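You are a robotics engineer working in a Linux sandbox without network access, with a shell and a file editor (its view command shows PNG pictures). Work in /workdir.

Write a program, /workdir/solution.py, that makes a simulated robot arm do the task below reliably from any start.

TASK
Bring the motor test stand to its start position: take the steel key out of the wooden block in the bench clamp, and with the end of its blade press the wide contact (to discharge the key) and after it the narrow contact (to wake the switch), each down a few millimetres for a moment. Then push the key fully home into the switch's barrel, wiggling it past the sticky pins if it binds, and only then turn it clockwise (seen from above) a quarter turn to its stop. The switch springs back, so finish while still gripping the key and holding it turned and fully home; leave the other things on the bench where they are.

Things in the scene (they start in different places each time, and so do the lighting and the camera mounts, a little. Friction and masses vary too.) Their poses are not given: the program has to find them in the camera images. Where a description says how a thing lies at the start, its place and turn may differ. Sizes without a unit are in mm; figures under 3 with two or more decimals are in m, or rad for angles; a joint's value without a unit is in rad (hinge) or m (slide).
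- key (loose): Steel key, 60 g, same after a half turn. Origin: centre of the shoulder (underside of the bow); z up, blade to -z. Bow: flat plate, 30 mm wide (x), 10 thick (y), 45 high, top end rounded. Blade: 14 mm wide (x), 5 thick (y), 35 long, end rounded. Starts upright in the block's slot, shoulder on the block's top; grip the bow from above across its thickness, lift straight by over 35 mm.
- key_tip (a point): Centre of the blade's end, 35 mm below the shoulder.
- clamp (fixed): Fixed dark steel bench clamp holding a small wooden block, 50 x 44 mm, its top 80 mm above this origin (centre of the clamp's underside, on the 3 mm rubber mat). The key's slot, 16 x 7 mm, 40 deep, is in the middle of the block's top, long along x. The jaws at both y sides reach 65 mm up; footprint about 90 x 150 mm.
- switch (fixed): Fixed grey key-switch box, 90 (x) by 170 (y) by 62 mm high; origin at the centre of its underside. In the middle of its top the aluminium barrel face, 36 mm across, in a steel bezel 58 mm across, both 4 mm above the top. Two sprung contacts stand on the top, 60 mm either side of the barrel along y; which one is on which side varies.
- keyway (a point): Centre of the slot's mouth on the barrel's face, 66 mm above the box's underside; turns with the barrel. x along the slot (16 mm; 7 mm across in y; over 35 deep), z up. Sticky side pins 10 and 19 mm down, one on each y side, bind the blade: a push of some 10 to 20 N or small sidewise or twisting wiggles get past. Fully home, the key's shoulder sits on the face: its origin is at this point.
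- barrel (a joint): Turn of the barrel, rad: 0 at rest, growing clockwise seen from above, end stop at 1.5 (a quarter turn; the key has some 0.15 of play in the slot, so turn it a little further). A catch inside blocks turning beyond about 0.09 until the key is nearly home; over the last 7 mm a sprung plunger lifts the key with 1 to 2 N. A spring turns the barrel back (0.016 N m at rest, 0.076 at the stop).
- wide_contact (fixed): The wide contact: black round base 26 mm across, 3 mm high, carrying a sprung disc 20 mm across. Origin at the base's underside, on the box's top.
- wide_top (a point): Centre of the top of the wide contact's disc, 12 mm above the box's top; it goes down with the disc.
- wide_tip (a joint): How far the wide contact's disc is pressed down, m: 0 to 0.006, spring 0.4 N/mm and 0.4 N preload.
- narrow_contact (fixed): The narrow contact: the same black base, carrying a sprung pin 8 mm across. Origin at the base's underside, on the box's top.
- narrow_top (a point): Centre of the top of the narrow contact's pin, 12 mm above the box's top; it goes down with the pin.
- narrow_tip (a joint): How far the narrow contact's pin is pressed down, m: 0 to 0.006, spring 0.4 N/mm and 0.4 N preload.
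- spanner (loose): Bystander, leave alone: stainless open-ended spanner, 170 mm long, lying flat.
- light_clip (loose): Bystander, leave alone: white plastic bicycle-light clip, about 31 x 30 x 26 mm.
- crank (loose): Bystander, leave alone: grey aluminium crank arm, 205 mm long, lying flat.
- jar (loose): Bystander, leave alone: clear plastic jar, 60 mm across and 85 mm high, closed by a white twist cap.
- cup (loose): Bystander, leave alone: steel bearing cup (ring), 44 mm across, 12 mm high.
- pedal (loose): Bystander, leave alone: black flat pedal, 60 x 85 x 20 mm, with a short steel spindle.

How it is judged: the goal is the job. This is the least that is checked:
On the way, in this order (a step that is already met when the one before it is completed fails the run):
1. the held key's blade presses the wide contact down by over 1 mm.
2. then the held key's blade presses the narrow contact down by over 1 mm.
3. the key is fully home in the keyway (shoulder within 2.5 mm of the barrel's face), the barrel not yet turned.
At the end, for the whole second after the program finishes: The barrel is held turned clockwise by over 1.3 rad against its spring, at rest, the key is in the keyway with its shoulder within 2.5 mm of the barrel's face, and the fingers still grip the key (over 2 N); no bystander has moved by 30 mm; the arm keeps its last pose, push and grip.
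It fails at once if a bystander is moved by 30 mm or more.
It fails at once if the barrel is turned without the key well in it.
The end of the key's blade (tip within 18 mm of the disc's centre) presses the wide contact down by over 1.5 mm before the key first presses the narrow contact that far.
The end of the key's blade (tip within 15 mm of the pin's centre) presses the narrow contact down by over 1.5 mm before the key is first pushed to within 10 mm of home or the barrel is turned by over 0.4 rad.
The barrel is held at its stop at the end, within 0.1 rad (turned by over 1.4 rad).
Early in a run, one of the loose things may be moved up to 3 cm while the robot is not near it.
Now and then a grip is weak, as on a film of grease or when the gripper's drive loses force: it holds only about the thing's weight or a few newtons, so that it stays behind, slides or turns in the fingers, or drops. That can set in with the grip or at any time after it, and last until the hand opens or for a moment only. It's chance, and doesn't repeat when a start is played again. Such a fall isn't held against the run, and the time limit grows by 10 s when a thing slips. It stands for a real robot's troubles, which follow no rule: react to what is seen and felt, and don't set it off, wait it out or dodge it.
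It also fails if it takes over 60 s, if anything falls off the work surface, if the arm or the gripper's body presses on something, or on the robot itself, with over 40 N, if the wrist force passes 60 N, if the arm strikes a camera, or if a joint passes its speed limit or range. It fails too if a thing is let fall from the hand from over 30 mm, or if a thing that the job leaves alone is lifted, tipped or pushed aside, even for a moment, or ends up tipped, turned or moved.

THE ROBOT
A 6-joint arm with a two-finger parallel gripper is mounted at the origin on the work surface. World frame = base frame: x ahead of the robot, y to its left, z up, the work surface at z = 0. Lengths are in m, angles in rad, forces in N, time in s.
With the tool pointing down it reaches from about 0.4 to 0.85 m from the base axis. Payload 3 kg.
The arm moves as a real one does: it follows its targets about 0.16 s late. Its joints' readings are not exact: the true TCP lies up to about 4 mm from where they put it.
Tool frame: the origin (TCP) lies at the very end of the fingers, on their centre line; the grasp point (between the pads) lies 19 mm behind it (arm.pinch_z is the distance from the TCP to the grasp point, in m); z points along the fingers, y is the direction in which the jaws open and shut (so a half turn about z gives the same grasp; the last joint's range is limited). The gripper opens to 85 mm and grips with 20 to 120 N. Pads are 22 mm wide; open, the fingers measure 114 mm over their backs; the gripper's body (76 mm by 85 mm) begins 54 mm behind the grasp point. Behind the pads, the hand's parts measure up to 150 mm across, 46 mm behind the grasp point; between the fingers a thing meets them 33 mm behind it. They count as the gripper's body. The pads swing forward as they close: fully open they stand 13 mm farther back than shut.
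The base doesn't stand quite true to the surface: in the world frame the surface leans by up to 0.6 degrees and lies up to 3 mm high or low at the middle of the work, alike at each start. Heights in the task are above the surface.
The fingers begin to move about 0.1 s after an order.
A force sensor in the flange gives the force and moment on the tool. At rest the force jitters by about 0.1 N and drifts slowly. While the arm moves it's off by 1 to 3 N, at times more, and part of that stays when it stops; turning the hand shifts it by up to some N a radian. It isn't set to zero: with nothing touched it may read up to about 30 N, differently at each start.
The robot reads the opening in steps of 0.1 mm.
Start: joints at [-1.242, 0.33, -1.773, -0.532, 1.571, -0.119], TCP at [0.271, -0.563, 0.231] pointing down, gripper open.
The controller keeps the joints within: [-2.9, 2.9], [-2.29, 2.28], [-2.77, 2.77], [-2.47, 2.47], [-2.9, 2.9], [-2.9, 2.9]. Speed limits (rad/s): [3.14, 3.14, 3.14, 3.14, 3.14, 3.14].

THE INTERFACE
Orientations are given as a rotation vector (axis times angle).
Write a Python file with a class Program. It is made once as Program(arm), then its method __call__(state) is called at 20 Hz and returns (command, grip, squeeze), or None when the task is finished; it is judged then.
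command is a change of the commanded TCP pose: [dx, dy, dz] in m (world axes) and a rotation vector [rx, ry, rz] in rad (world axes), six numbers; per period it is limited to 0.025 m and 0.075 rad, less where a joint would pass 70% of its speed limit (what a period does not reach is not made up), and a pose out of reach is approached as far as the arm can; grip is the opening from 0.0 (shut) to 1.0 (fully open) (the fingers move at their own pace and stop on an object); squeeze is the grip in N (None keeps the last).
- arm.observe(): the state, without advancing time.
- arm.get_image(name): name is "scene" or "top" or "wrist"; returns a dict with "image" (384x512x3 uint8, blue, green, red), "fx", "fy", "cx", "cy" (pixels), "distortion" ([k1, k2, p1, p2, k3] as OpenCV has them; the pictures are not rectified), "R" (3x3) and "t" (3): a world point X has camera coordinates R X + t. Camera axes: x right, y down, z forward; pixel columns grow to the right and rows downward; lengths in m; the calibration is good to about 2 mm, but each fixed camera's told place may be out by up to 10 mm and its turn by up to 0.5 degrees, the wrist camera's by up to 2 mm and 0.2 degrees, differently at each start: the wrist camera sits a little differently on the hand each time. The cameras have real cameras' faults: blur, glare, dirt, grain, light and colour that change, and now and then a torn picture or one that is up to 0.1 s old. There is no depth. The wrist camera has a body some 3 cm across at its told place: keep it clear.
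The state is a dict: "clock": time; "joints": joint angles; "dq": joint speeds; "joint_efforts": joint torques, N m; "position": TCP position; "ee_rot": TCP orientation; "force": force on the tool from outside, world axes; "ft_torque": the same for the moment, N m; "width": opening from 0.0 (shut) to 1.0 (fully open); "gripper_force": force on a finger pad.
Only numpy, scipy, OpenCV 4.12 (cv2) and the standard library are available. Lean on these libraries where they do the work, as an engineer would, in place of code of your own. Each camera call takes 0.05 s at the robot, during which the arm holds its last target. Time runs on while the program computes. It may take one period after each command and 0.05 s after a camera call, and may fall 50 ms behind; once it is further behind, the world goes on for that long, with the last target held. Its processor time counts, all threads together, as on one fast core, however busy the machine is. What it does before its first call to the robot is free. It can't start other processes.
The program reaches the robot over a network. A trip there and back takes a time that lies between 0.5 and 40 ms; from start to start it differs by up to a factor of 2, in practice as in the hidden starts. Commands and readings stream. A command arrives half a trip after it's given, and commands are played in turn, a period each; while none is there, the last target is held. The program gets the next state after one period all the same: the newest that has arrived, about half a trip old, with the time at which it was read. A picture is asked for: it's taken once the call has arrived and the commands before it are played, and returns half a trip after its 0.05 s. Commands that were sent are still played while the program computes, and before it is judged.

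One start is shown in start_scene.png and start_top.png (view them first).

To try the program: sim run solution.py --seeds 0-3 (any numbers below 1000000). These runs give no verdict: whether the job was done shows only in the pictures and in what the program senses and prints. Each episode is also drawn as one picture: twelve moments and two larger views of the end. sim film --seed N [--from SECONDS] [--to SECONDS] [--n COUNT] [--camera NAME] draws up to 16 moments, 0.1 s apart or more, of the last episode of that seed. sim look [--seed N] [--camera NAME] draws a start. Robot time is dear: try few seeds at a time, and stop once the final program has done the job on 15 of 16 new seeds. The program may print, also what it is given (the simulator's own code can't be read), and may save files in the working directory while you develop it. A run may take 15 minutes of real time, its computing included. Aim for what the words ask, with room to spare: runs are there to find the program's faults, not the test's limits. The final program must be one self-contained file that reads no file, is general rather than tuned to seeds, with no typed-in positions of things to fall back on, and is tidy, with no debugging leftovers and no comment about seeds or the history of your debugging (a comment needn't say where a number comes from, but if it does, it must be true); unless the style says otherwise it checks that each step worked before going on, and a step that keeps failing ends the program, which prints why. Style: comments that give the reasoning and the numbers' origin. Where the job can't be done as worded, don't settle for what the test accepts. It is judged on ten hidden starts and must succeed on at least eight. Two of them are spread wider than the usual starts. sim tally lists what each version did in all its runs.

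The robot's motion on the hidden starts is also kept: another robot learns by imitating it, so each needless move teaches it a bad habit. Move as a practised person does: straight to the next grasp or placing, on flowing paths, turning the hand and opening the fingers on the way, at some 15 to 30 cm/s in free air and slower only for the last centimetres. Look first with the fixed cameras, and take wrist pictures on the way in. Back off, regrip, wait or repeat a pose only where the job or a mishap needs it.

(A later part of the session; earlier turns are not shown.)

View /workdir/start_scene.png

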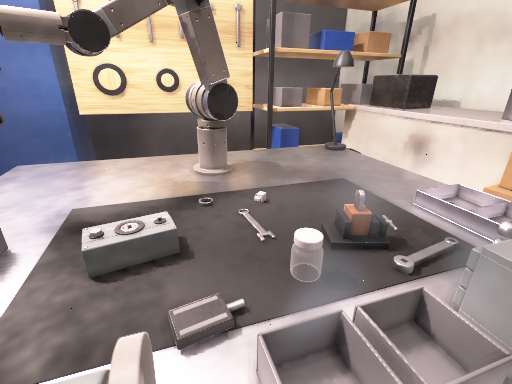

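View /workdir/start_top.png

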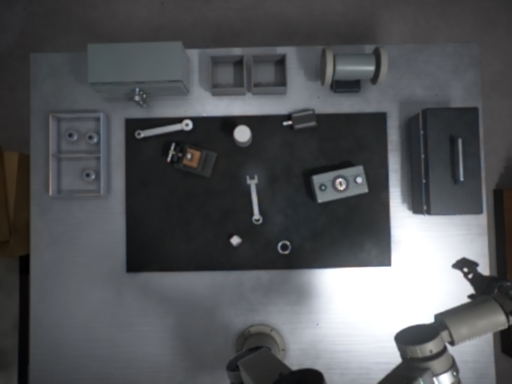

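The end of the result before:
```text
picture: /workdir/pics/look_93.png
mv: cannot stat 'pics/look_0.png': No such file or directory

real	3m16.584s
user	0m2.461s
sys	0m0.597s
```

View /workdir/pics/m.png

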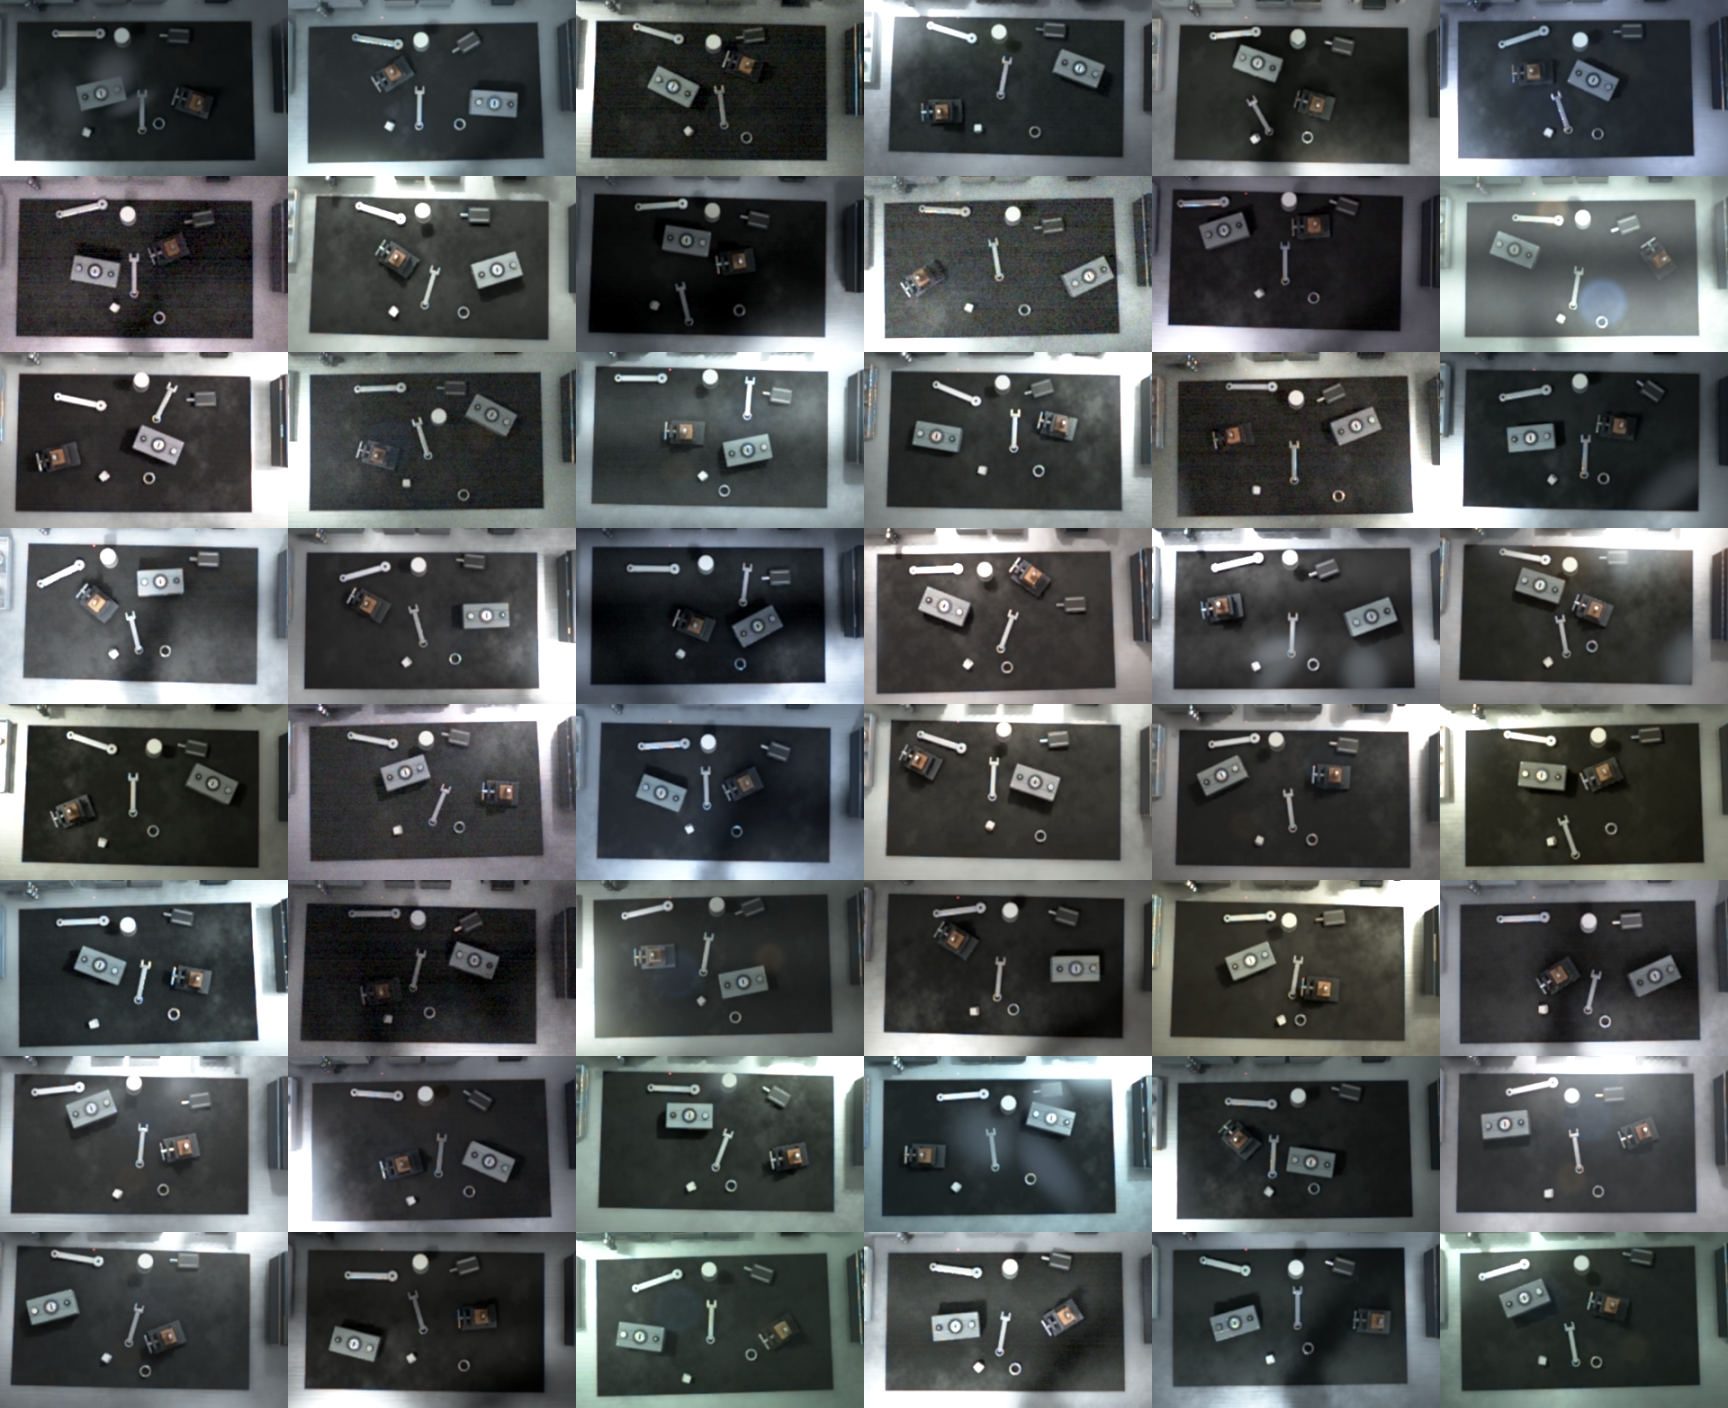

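```bash
cd /workdir; rm data/top/{1,2,3,4,5,6,7,8,9,10,11,12}.png; for s in $(seq 80 92); do mv pics/look_$s.png data/top/$s.png; done; mkdir data/t2; for s in $(seq 13 92); do mv data/top/$s.png data/t2/$((s-13)).png; done; rmdir data/top; mv data/t2 data/top
cat > dev/c0.py <<'E'
import cv2,numpy as np,pickle,glob
d=pickle.load(open(sorted(glob.glob('data/g_*'))[0],'rb'))
cam=d['top']
def proj(c,X):
    p=X@c['R'].T+c['t']; x=p[...,0]/p[...,2]; y=p[...,1]/p[...,2]; k1,k2,p1,p2,k3=c['distortion']; r=x*x+y*y; g=1+r*(k1+r*(k2+r*k3))
    return np.stack([c['fx']*(x*g+2*p1*x*y+p2*(r+2*x*x))+c['cx'],c['fy']*(y*g+p1*(r+2*y*y)+2*p2*x*y)+c['cy']],-1)
xs=np.arange(.3,.95,.003); ys=np.arange(-.5,.5,.003)
X=np.stack(np.meshgrid(xs,ys,indexing='ij')+(np.full((len(xs),len(ys)),.083),),-1)
m=proj(cam,X).astype(np.float32)
out=[]
for s in range(80):
    im=cv2.remap(cv2.imread('data/top/%d.png'%s),m,None,cv2.INTER_CUBIC).astype(np.float32)
    o=im[...,2]-(im[...,0]+im[...,1])/2
    sc=cv2.GaussianBlur(o,(0,0),4)-cv2.GaussianBlur(o,(0,0),12)
    i,j=np.unravel_index(sc.argmax(),sc.shape)
    s2=sc.copy(); cv2.circle(s2,(int(j),int(i)),20,0,-1)
    print(s,round(xs[i],3),round(ys[j],3),sc.max().round(1),s2.max().round(1))
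    p=cv2.getRectSubPix(im,(64,64),(float(j),float(i)))
    out.append(cv2.resize(np.clip(p*200/np.percentile(p,99),0,255).astype(np.uint8),None,fx=3,fy=3,interpolation=cv2.INTER_CUBIC))
cv2.imwrite('pics/m.png',np.vstack([np.hstack(out[i:i+8]) for i in range(0,48,8)]))
E
python3 dev/c0.py | column -c 160
```

View /workdir/pics/m.png

```text
bash: column: command not found
Exception ignored on flushing sys.stdout:
BrokenPipeError: [Errno 32] Broken pipe
```

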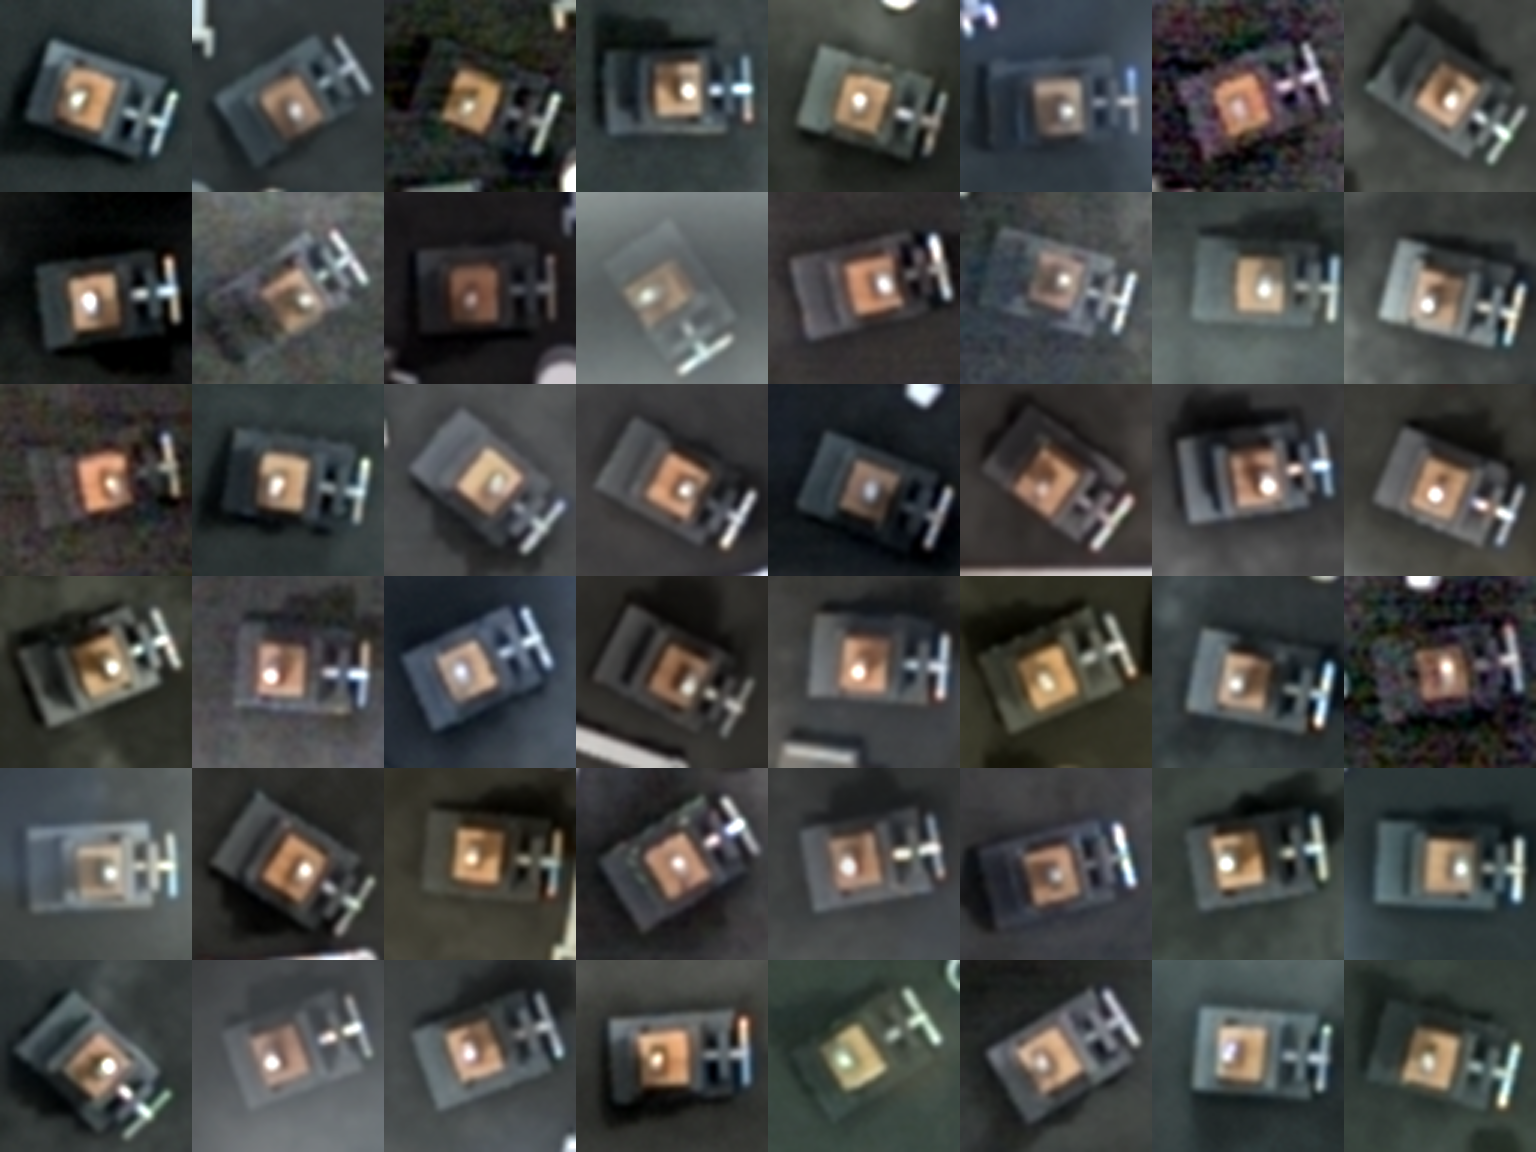

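```bash
cd /workdir; cat > dev/vis0.py <<'E'
import cv2,numpy as np
def project(c,X):
    p=X@c['R'].T+c['t']; x=p[...,0]/p[...,2]; y=p[...,1]/p[...,2]; k1,k2,p1,p2,k3=c['distortion']; r=x*x+y*y; g=1+r*(k1+r*(k2+r*k3))
    return np.stack([c['fx']*(x*g+2*p1*x*y+p2*(r+2*x*x))+c['cx'],c['fy']*(y*g+p1*(r+2*y*y)+2*p2*x*y)+c['cy']],-1)
STEP=.003
xs=np.arange(.25,.97,STEP); ys=np.arange(-.52,.52,STEP)
def plan_view(cam,z):
    X=np.stack(np.meshgrid(xs,ys,indexing='ij')+(np.full((len(xs),len(ys)),z),),-1)
    return cv2.remap(cam['image'],project(cam,X).astype(np.float32),None,cv2.INTER_LINEAR).astype(np.float32)
def tmpl(f,n,yaw):
    g=(np.arange(3*(2*n+1))-3*n-1)*STEP/3*1000
    X,Y=np.meshgrid(g,g,indexing='ij'); c,s=np.cos(yaw),np.sin(yaw)
    return cv2.GaussianBlur(cv2.resize(f(c*X+s*Y,-s*X+c*Y).astype(np.float32),(2*n+1,)*2,interpolation=cv2.INTER_AREA),(0,0),.8)
def sw(x,y):
    r=np.hypot(x,y); rc=np.hypot(x,abs(y)-60)
    return np.select([r<18,r<29,rc<13,(abs(x)<45)&(abs(y)<85)],[1.3,.4,.5,1],0)
def cl(x,y):
    return 1.*((abs(x)<25)&(abs(y)<22))+1.2*((abs(x)<30)&(abs(y-70)<3.5))+.7*((abs(x)<4)&(y>40)&(y<70))
SY=np.radians(np.arange(-90,90,10)); ST=[tmpl(sw,34,a) for a in SY]
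CY=np.radians(np.arange(-180,180,5)); CT=[tmpl(cl,27,a) for a in CY]
def coarse(cam):
    im=plan_view(cam,.07); g=im.mean(2)
    o=im[...,2]-(im[...,0]+im[...,1])/2
    sc=cv2.GaussianBlur(o,(0,0),4)-cv2.GaussianBlur(o,(0,0),12)
    sc[:33]=sc[-33:]=sc[:,:33]=sc[:,-33:]=0
    i,j=np.unravel_index(sc.argmax(),sc.shape)
    s2=sc.copy(); cv2.circle(s2,(int(j),int(i)),20,0,-1)
    p=g[i-31:i+32,j-31:j+32]
    r=[cv2.matchTemplate(p,t,cv2.TM_CCOEFF_NORMED).max() for t in CT]
    key=(xs[i],ys[j],CY[np.argmax(r)],max(r),sc.max(),s2.max())
    R=np.array([cv2.matchTemplate(g,t,cv2.TM_CCOEFF_NORMED) for t in ST])
    a,i,j=np.unravel_index(R.argmax(),R.shape)
    m=R.max(0); cv2.circle(m,(int(j),int(i)),25,0,-1)
    return key,(xs[i+34],ys[j+34],SY[a],R.max(),m.max())
E
cat > dev/t0.py <<'E'
import sys,pickle,glob,time; sys.path.insert(0,'dev')
from vis0 import *
cam=pickle.load(open(sorted(glob.glob('data/g_*'))[0],'rb'))['top']
for s in range(80):
    cam['image']=cv2.imread('data/top/%d.png'%s); t=time.process_time()
    k,w=coarse(cam); print(s,np.round(k,2),np.round(w,2),round(time.process_time()-t,3))
E
python3 dev/t0.py
cat dev/vis0.py > dev/survey.py; cat >> dev/survey.py <<'E'
import pickle,time
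from scipy.spatial.transform import Rotation as Rot
class Program:
    def __init__(s,arm):
        s.arm=arm; s.g=s.run(); s.log=[]; s.ims=[]
    def __call__(s,st):
        s.st=st
        c=next(s.g,None)
        if c is None:
            pickle.dump((s.log,s.ims),open('/workdir/data/s_%d.pkl'%(time.time()*1000),'wb')); return None
        s.log.append((st,s.p.copy()))
        return c,1.0,None
    def pic(s,tag):
        c=s.arm.get_image('wrist'); c['before']=s.st; c['after']=s.arm.observe(); c['tag']=tag; s.ims.append(c)
    def go(s,goal,T,every=0,tag=''):
        a=s.p.copy(); n=int(T*20)
        for i in range(1,n+1):
            u=i/n; p=a+(np.array(goal)-a)*(u**3*(10-15*u+6*u*u)); d=p-s.p; s.p=p
            if every and i%every==0: s.pic(tag)
            yield [d[0],d[1],d[2],0,0,d[3]]
    def run(s):
        top=s.arm.get_image('top'); s.ims.append(top)
        k,w=coarse(top); print(k,w)
        R=Rot.from_rotvec(s.st['ee_rot']).as_matrix()
        s.p=np.r_[s.st['position'],np.arctan2(R[1,0],R[0,0])]
        yield from s.go([k[0],k[1],.22,k[2]],3,6,'mv')
        yield from s.go(s.p,.5,10,'k22')
        yield from s.go([k[0],k[1],.15,k[2]],.8,5,'mv')
        yield from s.go(s.p,.5,10,'k15')
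        yield from s.go([w[0],w[1],.18,w[2]],2,6,'mv')
        yield from s.go(s.p,.5,10,'s18')
        yield from s.go([w[0],w[1],.125,w[2]],.8,5,'mv')
        yield from s.go(s.p,.5,10,'s12')
E
sim run dev/survey.py --seeds 1-3
```

```text
0 [ 0.49 -0.21 -0.35  0.71 15.23  3.96] [0.53 0.12 0.17 0.86 0.6 ] 0.052
1 [ 0.6   0.1   0.52  0.78 22.53  5.86] [ 0.49 -0.26  0.    0.93  0.62] 0.051
2 [ 0.63 -0.12 -0.35  0.82 21.06  6.58] [ 0.56  0.14 -0.52  0.95  0.57] 0.052
3 [ 0.47  0.2   0.09  0.73 20.39  6.79] [ 0.62 -0.29 -0.35  0.96  0.54] 0.052
4 [ 0.48 -0.11 -0.26  0.64 16.7   4.54] [ 0.64  0.1  -0.35  0.93  0.57] 0.051
5 [ 0.6   0.15  0.09  0.76 15.72  7.1 ] [ 0.58 -0.07 -0.52  0.94  0.61] 0.052
6 [ 0.6  -0.13  0.35  0.73 21.52  7.5 ] [ 0.53  0.14 -0.17  0.95  0.66] 0.062
7 [ 0.57  0.09 -0.52  0.74 25.12  4.14] [ 0.53 -0.27  0.35  0.94  0.61] 0.051
8 [ 0.55 -0.1   0.17  0.75 11.94  5.68] [ 0.63  0.09 -0.17  0.84  0.68] 0.053
9 [ 0.49  0.28  0.61  0.64 22.29  9.44] [ 0.5  -0.32  0.35  0.93  0.6 ] 0.052
10 [ 0.69 -0.1   0.    0.72 22.96  7.45] [0.67 0.23 0.35 0.82 0.66] 0.052
11 [ 0.56 -0.3  -0.96  0.61 14.09 10.67] [ 0.6   0.22 -0.35  0.8   0.74] 0.052
12 [ 0.49  0.27  0.26  0.82 26.7   5.56] [ 0.53 -0.08 -0.35  0.92  0.71] 0.051
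13 [ 0.51  0.16 -0.26  0.66 13.57  6.51] [ 0.64 -0.25 -0.52  0.95  0.63] 0.052
14 [ 0.59  0.08  0.    0.63 21.36 13.27] [ 0.51 -0.13  0.17  0.87  0.63] 0.051
15 [ 0.6  -0.23 -0.17  0.52 19.06 12.99] [ 0.57  0.22 -0.17  0.95  0.71] 0.052
16 [ 0.57  0.19  0.17  0.88 29.37 11.24] [ 0.6  -0.25  0.35  0.94  0.66] 0.052
17 [ 0.6  -0.16 -0.17  0.8  16.01  7.47] [0.56 0.16 0.   0.94 0.61] 0.052
18 [ 0.6   0.13 -0.7   0.81 31.55 13.84] [ 0.68 -0.09  0.    0.93  0.7 ] 0.052
19 [ 0.59  0.19 -0.52  0.84 24.8   6.72] [ 0.55 -0.23  0.    0.93  0.69] 0.052
20 [ 0.51  0.05 -0.35  0.73 11.63  4.98] [ 0.51 -0.17  0.52  0.86  0.62] 0.053
21 [ 0.7  -0.12 -0.61  0.78 33.92  5.12] [ 0.59  0.2  -0.35  0.92  0.57] 0.053
22 [ 0.59  0.23  0.26  0.64 24.56  4.15] [ 0.55 -0.31  0.35  0.94  0.57] 0.054
23 [ 0.57 -0.07 -0.35  0.7  22.84  6.1 ] [ 0.84 -0.33  0.    0.69  0.61] 0.052
24 [ 0.49  0.22  0.52  0.66 17.53  6.03] [ 0.58 -0.28 -0.52  0.94  0.6 ] 0.052
25 [ 0.55 -0.3  -0.09  0.63 24.22  7.27] [0.62 0.06 0.35 0.9  0.64] 0.053
26 [ 0.58 -0.11  0.44  0.77 14.66  7.03] [ 0.55  0.18 -0.35  0.96  0.63] 0.056
27 [ 0.67  0.28 -0.61  0.53 29.75  6.85] [ 0.59 -0.13 -0.35  0.95  0.54] 0.067
28 [ 0.62 -0.18  0.    0.64 24.63  5.54] [0.62 0.24 0.35 0.92 0.62] 0.061
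29 [ 0.62 -0.1   0.44  0.77 23.68  9.1 ] [ 0.61  0.12 -0.17  0.87  0.64] 0.056
30 [ 0.5  -0.22 -0.17  0.63 21.59  6.77] [ 0.56  0.13 -0.35  0.96  0.7 ] 0.062
31 [ 0.47  0.15  0.17  0.77 10.29  6.89] [ 0.58 -0.19 -0.35  0.96  0.62] 0.069
32 [ 0.59  0.2   0.09  0.61 11.2   4.75] [ 0.5  -0.12  0.17  0.96  0.65] 0.054
33 [ 0.65  0.15 -0.52  0.79 23.88  9.33] [ 0.55 -0.28  0.    0.96  0.6 ] 0.054
34 [ 0.48 -0.13 -0.09  0.7  29.28  5.62] [0.58 0.13 0.35 0.96 0.66] 0.053
35 [ 0.53  0.05  0.61  0.77 18.07  5.24] [ 0.52 -0.29  0.35  0.92  0.6 ] 0.052
36 [ 0.54 -0.17  0.17  0.61 27.26  4.44] [0.68 0.16 0.35 0.73 0.56] 0.054
37 [ 0.47  0.08  0.26  0.73 16.72  4.31] [ 0.48 -0.24 -0.35  0.93  0.58] 0.054
38 [ 0.51 -0.29  0.17  0.63 24.78 12.23] [0.66 0.08 0.   0.81 0.63] 0.052
39 [ 0.51  0.26  0.    0.79 21.39 13.35] [ 0.64 -0.19 -0.35  0.77  0.7 ] 0.054
40 [ 0.56  0.18 -0.87  0.67 15.68  5.17] [ 0.48 -0.08 -0.17  0.93  0.66] 0.054
41 [ 0.6  -0.24  0.35  0.51 20.74  8.51] [0.63 0.25 0.17 0.91 0.53] 0.052
42 [ 0.5  -0.11  0.09  0.6  19.95 10.94] [0.6  0.3  0.17 0.92 0.56] 0.053
43 [ 0.56 -0.2   0.09  0.68 19.51  5.84] [ 0.47  0.25 -0.17  0.93  0.65] 0.051
44 [ 0.51 -0.25  0.52  0.79 15.84  5.68] [ 0.49  0.26 -0.17  0.92  0.61] 0.051
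45 [ 0.56 -0.24  0.52  0.72 34.18  5.93] [0.53 0.16 0.   0.93 0.63] 0.053
46 [ 0.54 -0.32 -0.09  0.65 17.09 10.67] [0.54 0.19 0.35 0.92 0.7 ] 0.051
47 [ 0.6  -0.12 -0.17  0.79 18.52  5.5 ] [0.63 0.18 0.35 0.72 0.58] 0.053
48 [ 0.59 -0.08  0.7   0.77 29.22 12.12] [0.67 0.08 0.   0.86 0.58] 0.051
49 [ 0.5  -0.14  0.44  0.78 23.91  7.02] [0.49 0.23 0.52 0.95 0.53] 0.053
50 [ 0.51 -0.19  0.26  0.64 11.41  3.82] [0.58 0.2  0.   0.94 0.69] 0.053
51 [ 0.66  0.06 -0.52  0.64 21.75 12.88] [ 0.58 -0.24  0.17  0.96  0.69] 0.054
52 [ 0.56  0.17 -0.79  0.82 23.24  5.46] [ 0.62 -0.18 -0.52  0.93  0.7 ] 0.052
53 [ 0.51  0.32  0.7   0.81 24.16  7.72] [ 0.6  -0.05  0.17  0.96  0.74] 0.051
54 [ 0.64  0.07 -0.52  0.81 31.91  6.29] [ 0.54 -0.12 -0.35  0.92  0.63] 0.052
55 [ 0.54  0.12 -0.35  0.68 11.09  4.53] [ 0.67 -0.13  0.35  0.93  0.65] 0.053
56 [ 0.56 -0.29  0.17  0.72 25.4   5.67] [ 0.55  0.23 -0.17  0.92  0.62] 0.053
57 [ 0.64 -0.19 -0.35  0.73 23.43  6.51] [0.65 0.08 0.17 0.81 0.58] 0.053
58 [ 0.51  0.25  0.09  0.84 30.34  5.69] [ 0.43 -0.11 -0.35  0.92  0.7 ] 0.052
59 [ 0.48  0.18 -0.17  0.73 20.82  5.79] [ 0.55 -0.15  0.52  0.93  0.56] 0.051
60 [ 0.69  0.21  0.09  0.76 16.1   8.88] [ 0.46 -0.32  0.52  0.78  0.67] 0.054
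61 [ 0.62  0.14  0.17  0.7  19.83  9.6 ] [ 0.51 -0.08  0.35  0.91  0.67] 0.052
62 [ 0.54  0.24 -0.44  0.86 27.19  4.  ] [ 0.59 -0.25  0.35  0.94  0.65] 0.052
63 [ 0.59  0.24 -0.26  0.62 26.64  5.05] [ 0.54 -0.23 -0.17  0.95  0.53] 0.052
64 [ 0.65  0.2  -0.26  0.68 30.84  6.73] [ 0.62 -0.11  0.17  0.9   0.63] 0.052
65 [ 0.54  0.2  -0.61  0.76 19.52 11.35] [ 0.52 -0.1  -0.52  0.95  0.71] 0.053
66 [ 0.55  0.28  0.35  0.79 23.08  7.43] [ 0.5  -0.09  0.    0.9   0.64] 0.053
67 [ 0.45  0.13 -0.61  0.57 15.89  4.9 ] [ 0.55 -0.13 -0.17  0.97  0.61] 0.053
68 [ 0.67 -0.24  0.44  0.65 17.1   6.04] [0.52 0.14 0.   0.96 0.68] 0.054
69 [ 0.56 -0.15  0.44  0.63 20.03  8.02] [0.48 0.12 0.   0.83 0.67] 0.052
70 [ 0.46 -0.24  0.26  0.47 18.66  8.94] [ 0.5   0.25 -0.52  0.96  0.7 ] 0.053
71 [ 0.59 -0.26  0.44  0.74 22.42  7.23] [ 0.55  0.21 -0.35  0.93  0.68] 0.054
72 [ 0.6   0.21 -0.7   0.56 14.65 14.01] [ 0.66 -0.17 -0.52  0.95  0.63] 0.052
73 [ 0.48  0.08  0.26  0.76 23.45  4.05] [ 0.61 -0.32 -0.35  0.89  0.65] 0.054
74 [ 0.58  0.29  0.35  0.52 17.85  5.3 ] [ 0.58 -0.29  0.17  0.93  0.6 ] 0.054
75 [ 0.6  -0.17  0.61  0.55 17.05  6.02] [0.63 0.13 0.52 0.82 0.6 ] 0.053
76 [ 0.69 -0.19  0.26  0.55 19.09  6.78] [0.59 0.26 0.52 0.91 0.59] 0.051
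77 [ 0.61  0.15  0.17  0.71 23.53  6.98] [ 0.58 -0.26 -0.52  0.93  0.55] 0.052
78 [ 0.52  0.18  0.61  0.65 18.   11.7 ] [ 0.54 -0.18 -0.17  0.97  0.66] 0.052
79 [ 0.51  0.05 -0.61  0.78 23.62 10.57] [ 0.67 -0.22 -0.17  0.94  0.63] 0.052
seed 1: ran (12.49 s)
  peaks (forces smoothed over 0.04 s; joint_speed as a share of its limit): {'wrist_N': 2.5, 'joint_speed': 0.3}
  printed:
    (np.float64(0.5920000000000003), np.float64(0.12500000000000056), np.float64(0.5235987755982988), np.float32(0.77624744), np.float32(22.615744), np.float32(5.8690743)) (np.float64(0.4810000000000002), np.float64(-0.24099999999999977), np.float64(0.0), np.float32(0.92314583), np.float32(0.6316713))
seed 2: ran (12.49 s)
  peaks (forces smoothed over 0.04 s; joint_speed as a share of its limit): {'wrist_N': 1.89, 'joint_speed': 0.2}
  printed:
    (np.float64(0.6340000000000003), np.float64(-0.12099999999999966), np.float64(-0.2617993877991494), np.float32(0.80175495), np.float32(21.57817), np.float32(4.8220353)) (np.float64(0.5560000000000003), np.float64(0.14300000000000057), np.float64(-0.5235987755982988), np.float32(0.93532014), np.float32(0.557417))
seed 3: ran (12.51 s)
  peaks (forces smoothed over 0.04 s; joint_speed as a share of its limit): {'wrist_N': 2.63, 'joint_speed': 0.39}
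  printed:
    (np.float64(0.44200000000000017), np.float64(0.22700000000000065), np.float64(0.08726646259971647), np.float32(0.73327184), np.float32(20.124369), np.float32(6.805547)) (np.float64(0.6100000000000003), np.float64(-0.2739999999999998), np.float64(-0.3490658503988659), np.float32(0.9552564), np.float32(0.5496353))
seed 1 drawn, picture: /workdir/pics/film_4_1.png
seed 2 drawn, picture: /workdir/pics/film_4_2.png
seed 3 drawn, picture: /workdir/pics/film_4_3.png
3 run
```

```bash
cd /workdir; python3 -c "
import cv2,numpy as np,pickle,glob
from scipy.spatial.transform import Rotation as Rot
np.set_printoptions(precision=4,suppress=True,linewidth=200)
rows=[]
for f in sorted(glob.glob('data/s_*')):
    log,ims=pickle.load(open(f,'rb'))
    rows.append(np.hstack([c['image'] for c in ims[1:] if c['tag']!='mv']))
    for c in ims[1:]:
        a=c['after'];R=Rot.from_rotvec(a['ee_rot']).as_matrix(); C=-c['R'].T@c['t']
        print(c['tag'],round(c['before']['clock'],3),round(a['clock'],3),a['position'],R.T@(C-a['position'])*1000,Rot.from_matrix(c['R']@R).as_rotvec(), (a['position']-c['before']['position'])*1000)
cv2.imwrite('pics/m.png',np.vstack(rows))
"
```

View /workdir/pics/m.png

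```text
mv 0.325 0.425 [ 0.2705 -0.5632  0.2311] [  81.1441   -0.4896 -143.3743] [ 0.2504  0.2496 -1.5559] [-0.0271 -0.0738  0.3883]
mv 0.725 0.817 [ 0.2789 -0.5445  0.2308] [  84.4371    5.3179 -143.7973] [ 0.249   0.2512 -1.5684] [ 4.4826  8.7162 -0.0199]
mv 1.117 1.208 [ 0.3042 -0.492   0.2302] [  87.0549   12.4757 -143.9393] [ 0.2475  0.2533 -1.5823] [ 9.264  19.416  -0.2325]
mv 1.508 1.6 [ 0.3465 -0.4027  0.2289] [  86.3657   20.4908 -144.0106] [ 0.2463  0.2554 -1.5955] [14.2124 29.6293 -0.3915]
mv 1.9 2.0 [ 0.4033 -0.2826  0.2271] [  81.1432   29.9128 -144.1191] [ 0.2448  0.258  -1.6113] [18.7756 39.2396 -0.5579]
mv 2.3 2.4 [ 0.4603 -0.1543  0.2251] [  74.9827   29.5223 -145.2701] [ 0.2438  0.2561 -1.6123] [16.6641 41.081  -1.0622]
mv 2.7 2.792 [ 0.5125 -0.0405  0.2236] [  70.7583   18.8802 -143.761 ] [ 0.2465  0.2563 -1.5969] [15.1113 31.3856 -0.0898]
mv 3.092 3.183 [0.5563 0.0501 0.2246] [  71.7334   11.3481 -144.1417] [ 0.2473  0.2531 -1.5847] [10.5559 22.494  -0.2077]
mv 3.483 3.575 [0.5824 0.1045 0.2216] [  75.7477    4.6181 -144.2349] [ 0.2484  0.2505 -1.5701] [ 5.5396 11.4055 -0.7193]
mv 3.875 3.975 [0.5913 0.1233 0.2206] [  79.9599    0.5624 -143.853 ] [ 0.2496  0.2494 -1.5589] [ 1.1866  2.4968 -0.1133]
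k22 4.475 4.575 [0.592  0.1247 0.2206] [  81.1011   -0.4313 -143.8294] [ 0.2499  0.249  -1.556 ] [ 0.0161 -0.0084  0.0186]
mv 4.825 4.917 [0.5919 0.1247 0.2184] [  80.916    -0.5346 -145.3475] [ 0.2491  0.2467 -1.5563] [-0.1772 -0.0128 -1.9219]
mv 5.167 5.258 [0.5931 0.1248 0.1945] [  81.0857   -0.4608 -150.7795] [ 0.2498  0.2487 -1.556 ] [ -0.0897  -0.0162 -12.1528]
mv 5.508 5.6 [0.5926 0.1248 0.1602] [  81.1819   -0.4229 -148.5879] [ 0.2498  0.2487 -1.556 ] [-0.2205 -0.0348 -9.2325]
k15 6.15 6.25 [0.5921 0.1247 0.1506] [  81.1151   -0.4443 -143.851 ] [ 0.2499  0.249  -1.556 ] [-0.0503 -0.0148 -0.1067]
mv 6.55 6.65 [0.5905 0.1246 0.149 ] [  81.7361   -0.1586 -144.8931] [ 0.2493  0.2472 -1.5563] [-1.3148 -0.1468 -1.3129]
mv 6.95 7.042 [0.5826 0.096  0.1516] [  86.7199   -7.4786 -142.6813] [ 0.2513  0.248  -1.5445] [ -3.4122 -13.6778   1.9763]
mv 7.342 7.433 [0.562  0.0242 0.1586] [  90.136   -13.5957 -142.6245] [ 0.2518  0.2459 -1.5362] [ -7.2992 -24.9004   2.0887]
mv 7.733 7.825 [ 0.5336 -0.0739  0.1678] [  89.5228  -17.1348 -141.8179] [ 0.2525  0.2477 -1.5325] [ -7.9983 -29.8218   3.2736]
mv 8.125 8.225 [ 0.5042 -0.1685  0.1753] [  87.8305  -16.4305 -143.7525] [ 0.2511  0.2432 -1.5348] [ -9.2106 -25.779    0.8214]
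mv 8.525 8.625 [ 0.4857 -0.2249  0.1798] [  83.2863   -8.408  -142.4487] [ 0.2511  0.2486 -1.5457] [ -3.3991 -13.2286   2.3211]
s18 9.325 9.417 [ 0.4811 -0.2412  0.1807] [  81.0922   -0.4542 -143.8894] [ 0.2499  0.2488 -1.556 ] [ 0.0091  0.024  -0.1353]
mv 9.667 9.758 [ 0.4807 -0.241   0.1784] [  80.9976   -0.5229 -145.382 ] [ 0.2494  0.2462 -1.5565] [-0.2837  0.1847 -1.9337]
mv 10.008 10.1 [ 0.4822 -0.242   0.1603] [  81.1157   -0.4299 -149.3353] [ 0.2499  0.2487 -1.5561] [-0.2065  0.1518 -9.7238]
mv 10.35 10.45 [ 0.4815 -0.2415  0.1325] [  81.2085   -0.3507 -148.1188] [ 0.2499  0.2487 -1.5561] [-0.1861  0.1635 -7.7985]
s12 11.0 11.1 [ 0.481  -0.2412  0.1256] [  81.1325   -0.4436 -143.8581] [ 0.2499  0.2489 -1.556 ] [-0.0413  0.0389 -0.0513]
mv 0.325 0.425 [ 0.2705 -0.5629  0.2312] [  81.4491   -0.43   -143.2663] [ 0.2504  0.2496 -1.5559] [-0.0767  0.233   0.5016]
mv 0.725 0.817 [ 0.2746 -0.5418  0.2308] [  85.6435    4.3502 -143.8517] [ 0.2491  0.2506 -1.5652] [ 2.6207  9.9624 -0.0414]
mv 1.117 1.208 [ 0.2884 -0.4816  0.2303] [  90.2499   10.5047 -143.9089] [ 0.2482  0.2521 -1.5754] [ 5.0719 22.3067 -0.1846]
mv 1.508 1.608 [ 0.3122 -0.3755  0.2293] [  94.2837   21.1942 -143.9896] [ 0.2468  0.2545 -1.59  ] [ 8.5884 37.3712 -0.2823]
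mv 1.908 2.008 [ 0.3439 -0.242   0.2298] [  91.7231   28.2696 -144.0518] [ 0.2466  0.2551 -1.5969] [10.4483 45.3447 -0.6784]
mv 2.308 2.4 [ 0.3753 -0.1002  0.2276] [  85.3743   25.7443 -144.0199] [ 0.2473  0.2544 -1.5913] [ 9.6698 42.0525 -0.533 ]
mv 2.7 2.792 [0.3988 0.0357 0.2223] [  80.6863   22.1788 -143.7796] [ 0.2474  0.2542 -1.5862] [ 8.142  36.0641  0.0064]
mv 3.092 3.192 [0.421  0.1418 0.2214] [  78.1779   17.5924 -143.9034] [ 0.2477  0.253  -1.5803] [ 6.086  27.7838 -0.1711]
mv 3.492 3.592 [0.4355 0.203  0.221 ] [  78.5972    8.2511 -143.8027] [ 0.2491  0.2509 -1.567 ] [ 3.5794 14.1818 -0.0688]
mv 3.892 3.983 [0.4412 0.2241 0.2205] [  80.6608    0.9538 -143.8395] [ 0.2498  0.2493 -1.5578] [ 0.6866  2.7621 -0.0762]
k22 4.483 4.575 [0.4419 0.226  0.2206] [  81.0924   -0.4473 -143.7866] [ 0.25   0.249 -1.556] [0.0225 0.0012 0.032 ]
mv 4.825 4.925 [0.4438 0.2266 0.2204] [  80.2156   -0.2471 -143.6827] [ 0.2532  0.2511 -1.5558] [ 1.8772  0.6206 -0.0802]
mv 5.175 5.275 [0.4438 0.2266 0.194 ] [  81.0592   -0.4669 -151.8883] [ 0.2498  0.2489 -1.556 ] [  0.0606  -0.0165 -13.1396]
mv 5.525 5.617 [0.4434 0.2265 0.1611] [  81.1722   -0.432  -148.4968] [ 0.2497  0.2489 -1.5561] [-0.1448 -0.0106 -9.0784]
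k15 6.167 6.258 [0.442  0.226  0.1507] [  81.1232   -0.4535 -143.8155] [ 0.25   0.249 -1.556] [-0.041   0.0094 -0.0359]
mv 6.558 6.658 [0.4415 0.2253 0.15  ] [  81.1608   -1.1405 -144.2313] [ 0.2493  0.2483 -1.5549] [-0.2789 -0.6647 -0.4949]
mv 6.958 7.058 [0.4571 0.1847 0.1528] [  77.2853  -13.5573 -142.1789] [ 0.2533  0.249  -1.5452] [  7.739  -19.1475   2.378 ]
mv 7.358 7.45 [0.4856 0.09   0.1565] [  74.0361  -20.4653 -141.1629] [ 0.2538  0.2481 -1.5393] [ 11.321  -33.362    3.0705]
mv 7.75 7.842 [ 0.532  -0.0427  0.1674] [  70.2054  -22.7685 -142.4084] [ 0.2517  0.2461 -1.5367] [ 13.9997 -39.988    2.5475]
mv 8.142 8.242 [ 0.5754 -0.1727  0.1755] [  68.985   -20.1773 -142.5481] [ 0.2515  0.2462 -1.5379] [ 12.1903 -36.0572   2.2584]
mv 8.542 8.642 [ 0.6009 -0.2511  0.1801] [  74.9701   -9.3868 -143.282 ] [ 0.2507  0.2476 -1.5474] [  5.7322 -17.7103   1.0218]
s18 9.342 9.433 [ 0.6098 -0.2749  0.1806] [  81.078    -0.4407 -143.7961] [ 0.25   0.249 -1.556] [ 0.0455 -0.0145 -0.0183]
mv 9.683 9.775 [ 0.6096 -0.2749  0.1787] [  81.0192   -0.479  -145.166 ] [ 0.2488  0.2474 -1.5562] [-0.2334  0.1113 -1.7256]
mv 10.025 10.125 [ 0.6107 -0.2755  0.1592] [  81.3654   -0.3853 -150.7789] [ 0.2494  0.2482 -1.5561] [ -0.5723   0.352  -11.2826]
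mv 10.375 10.475 [ 0.6099 -0.275   0.1321] [  81.2168   -0.4307 -148.1714] [ 0.2497  0.2486 -1.556 ] [-0.2901  0.1799 -7.9425]
s12 11.025 11.117 [ 0.6099 -0.275   0.1257] [  81.1035   -0.4645 -143.7831] [ 0.25   0.249 -1.556] [-0.0049  0.0107  0.0007]
mv 0.325 0.425 [ 0.2706 -0.5631  0.2307] [  81.1091   -0.4451 -143.8046] [ 0.2499  0.249  -1.556 ] [ 0.003   0.0129 -0.0245]
mv 0.725 0.817 [ 0.28   -0.5514  0.2309] [  82.8028    4.1842 -143.7369] [ 0.2497  0.2504 -1.5622] [5.0197 5.5215 0.181 ]
mv 1.117 1.208 [ 0.3085 -0.5174  0.2302] [  84.2383    9.5689 -143.9428] [ 0.2487  0.2513 -1.5701] [10.5408 12.6223 -0.243 ]
mv 1.508 1.6 [ 0.3561 -0.46    0.2288] [  84.1776   14.9528 -144.0256] [ 0.248   0.2526 -1.5783] [15.8316 19.0195 -0.4285]
mv 1.9 2.0 [ 0.4197 -0.383   0.227 ] [  82.5316   21.3626 -144.1286] [ 0.2473  0.2537 -1.585 ] [20.9366 25.2225 -0.6032]
mv 2.3 2.4 [ 0.4844 -0.2993  0.2255] [  79.8794   21.448  -144.2291] [ 0.2472  0.2537 -1.5853] [20.0014 26.6133 -1.2248]
mv 2.7 2.792 [ 0.5466 -0.2275  0.2261] [  77.7774   15.3343 -143.6366] [ 0.2491  0.2534 -1.5774] [17.4641 19.9912  0.3247]
mv 3.092 3.183 [ 0.5947 -0.1691  0.2235] [  77.7992   10.2968 -143.995 ] [ 0.2486  0.2514 -1.571 ] [11.9271 14.4934 -0.3523]
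mv 3.483 3.575 [ 0.6234 -0.1342  0.2212] [  79.1466    4.7062 -144.0458] [ 0.2491  0.2499 -1.5633] [ 6.0434  7.3445 -0.3764]
mv 3.875 3.975 [ 0.6332 -0.1222  0.2206] [  80.6924    0.6426 -143.8588] [ 0.2497  0.2492 -1.5575] [ 1.3118  1.6323 -0.0865]
k22 4.475 4.575 [ 0.634  -0.1213  0.2206] [  81.1015   -0.4403 -143.7897] [ 0.2499  0.249  -1.556 ] [-0.0047  0.0046 -0.0057]
mv 4.825 4.917 [ 0.6339 -0.1212  0.2185] [  80.9004   -0.4632 -145.4314] [ 0.2483  0.2472 -1.5562] [-0.1514  0.055  -2.0128]
mv 5.167 5.258 [ 0.6349 -0.1215  0.1943] [  81.1145   -0.4625 -150.8462] [ 0.2496  0.2487 -1.556 ] [ -0.1934   0.0371 -12.3198]
mv 5.508 5.6 [ 0.6344 -0.1213  0.1599] [  81.2022   -0.4193 -148.6132] [ 0.2497  0.2488 -1.556 ] [-0.2416  0.0842 -9.3275]
k15 6.15 6.25 [ 0.634  -0.1212  0.1507] [  81.1265   -0.4233 -143.7938] [ 0.2499  0.249  -1.556 ] [-0.0246  0.0139 -0.0317]
mv 6.55 6.65 [ 0.6332 -0.1198  0.1495] [  81.6419    0.6155 -144.5398] [ 0.249   0.2481 -1.5565] [-0.6198  1.398  -0.8905]
mv 6.95 7.042 [ 0.6273 -0.0997  0.1511] [  84.1438    3.921  -142.5121] [ 0.2512  0.2489 -1.5506] [-2.3876  9.2214  2.2422]
mv 7.342 7.433 [ 0.6127 -0.0489  0.1584] [  87.1854    7.3484 -142.6358] [ 0.2509  0.2474 -1.5462] [-5.1759 17.9019  2.0685]
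mv 7.733 7.825 [0.5921 0.0217 0.1667] [  88.8475    8.1064 -142.2892] [ 0.2514  0.2474 -1.5445] [-6.0922 21.338   2.5971]
mv 8.125 8.225 [0.5739 0.0901 0.1766] [  88.7699    7.0593 -141.8272] [ 0.2534  0.248  -1.5455] [-4.7134 19.0857  3.087 ]
mv 8.525 8.625 [0.56   0.1313 0.1798] [  84.9417    2.8042 -143.3747] [ 0.2497  0.2481 -1.5512] [-2.9984  9.2219  0.8452]
s18 9.325 9.417 [0.556  0.1428 0.1806] [  81.1235   -0.4182 -143.8129] [ 0.2499  0.249  -1.5561] [-0.0076  0.0371 -0.006 ]
mv 9.667 9.758 [0.5551 0.1426 0.1796] [  81.5649   -0.765  -144.8197] [ 0.2478  0.2487 -1.556 ] [-0.9294 -0.0938 -1.0023]
mv 10.008 10.1 [0.5559 0.1427 0.1602] [  81.0749   -0.4283 -149.5402] [ 0.2492  0.2489 -1.556 ] [-0.0324 -0.0183 -9.9961]
mv 10.35 10.45 [0.5559 0.1427 0.1323] [  81.1456   -0.4477 -148.2056] [ 0.2495  0.249  -1.556 ] [-0.1595  0.0295 -8.0119]
s12 11.0 11.1 [0.556  0.1428 0.1256] [  81.099    -0.4307 -143.8093] [ 0.2499  0.249  -1.556 ] [-0.0047  0.0301 -0.0252]
```

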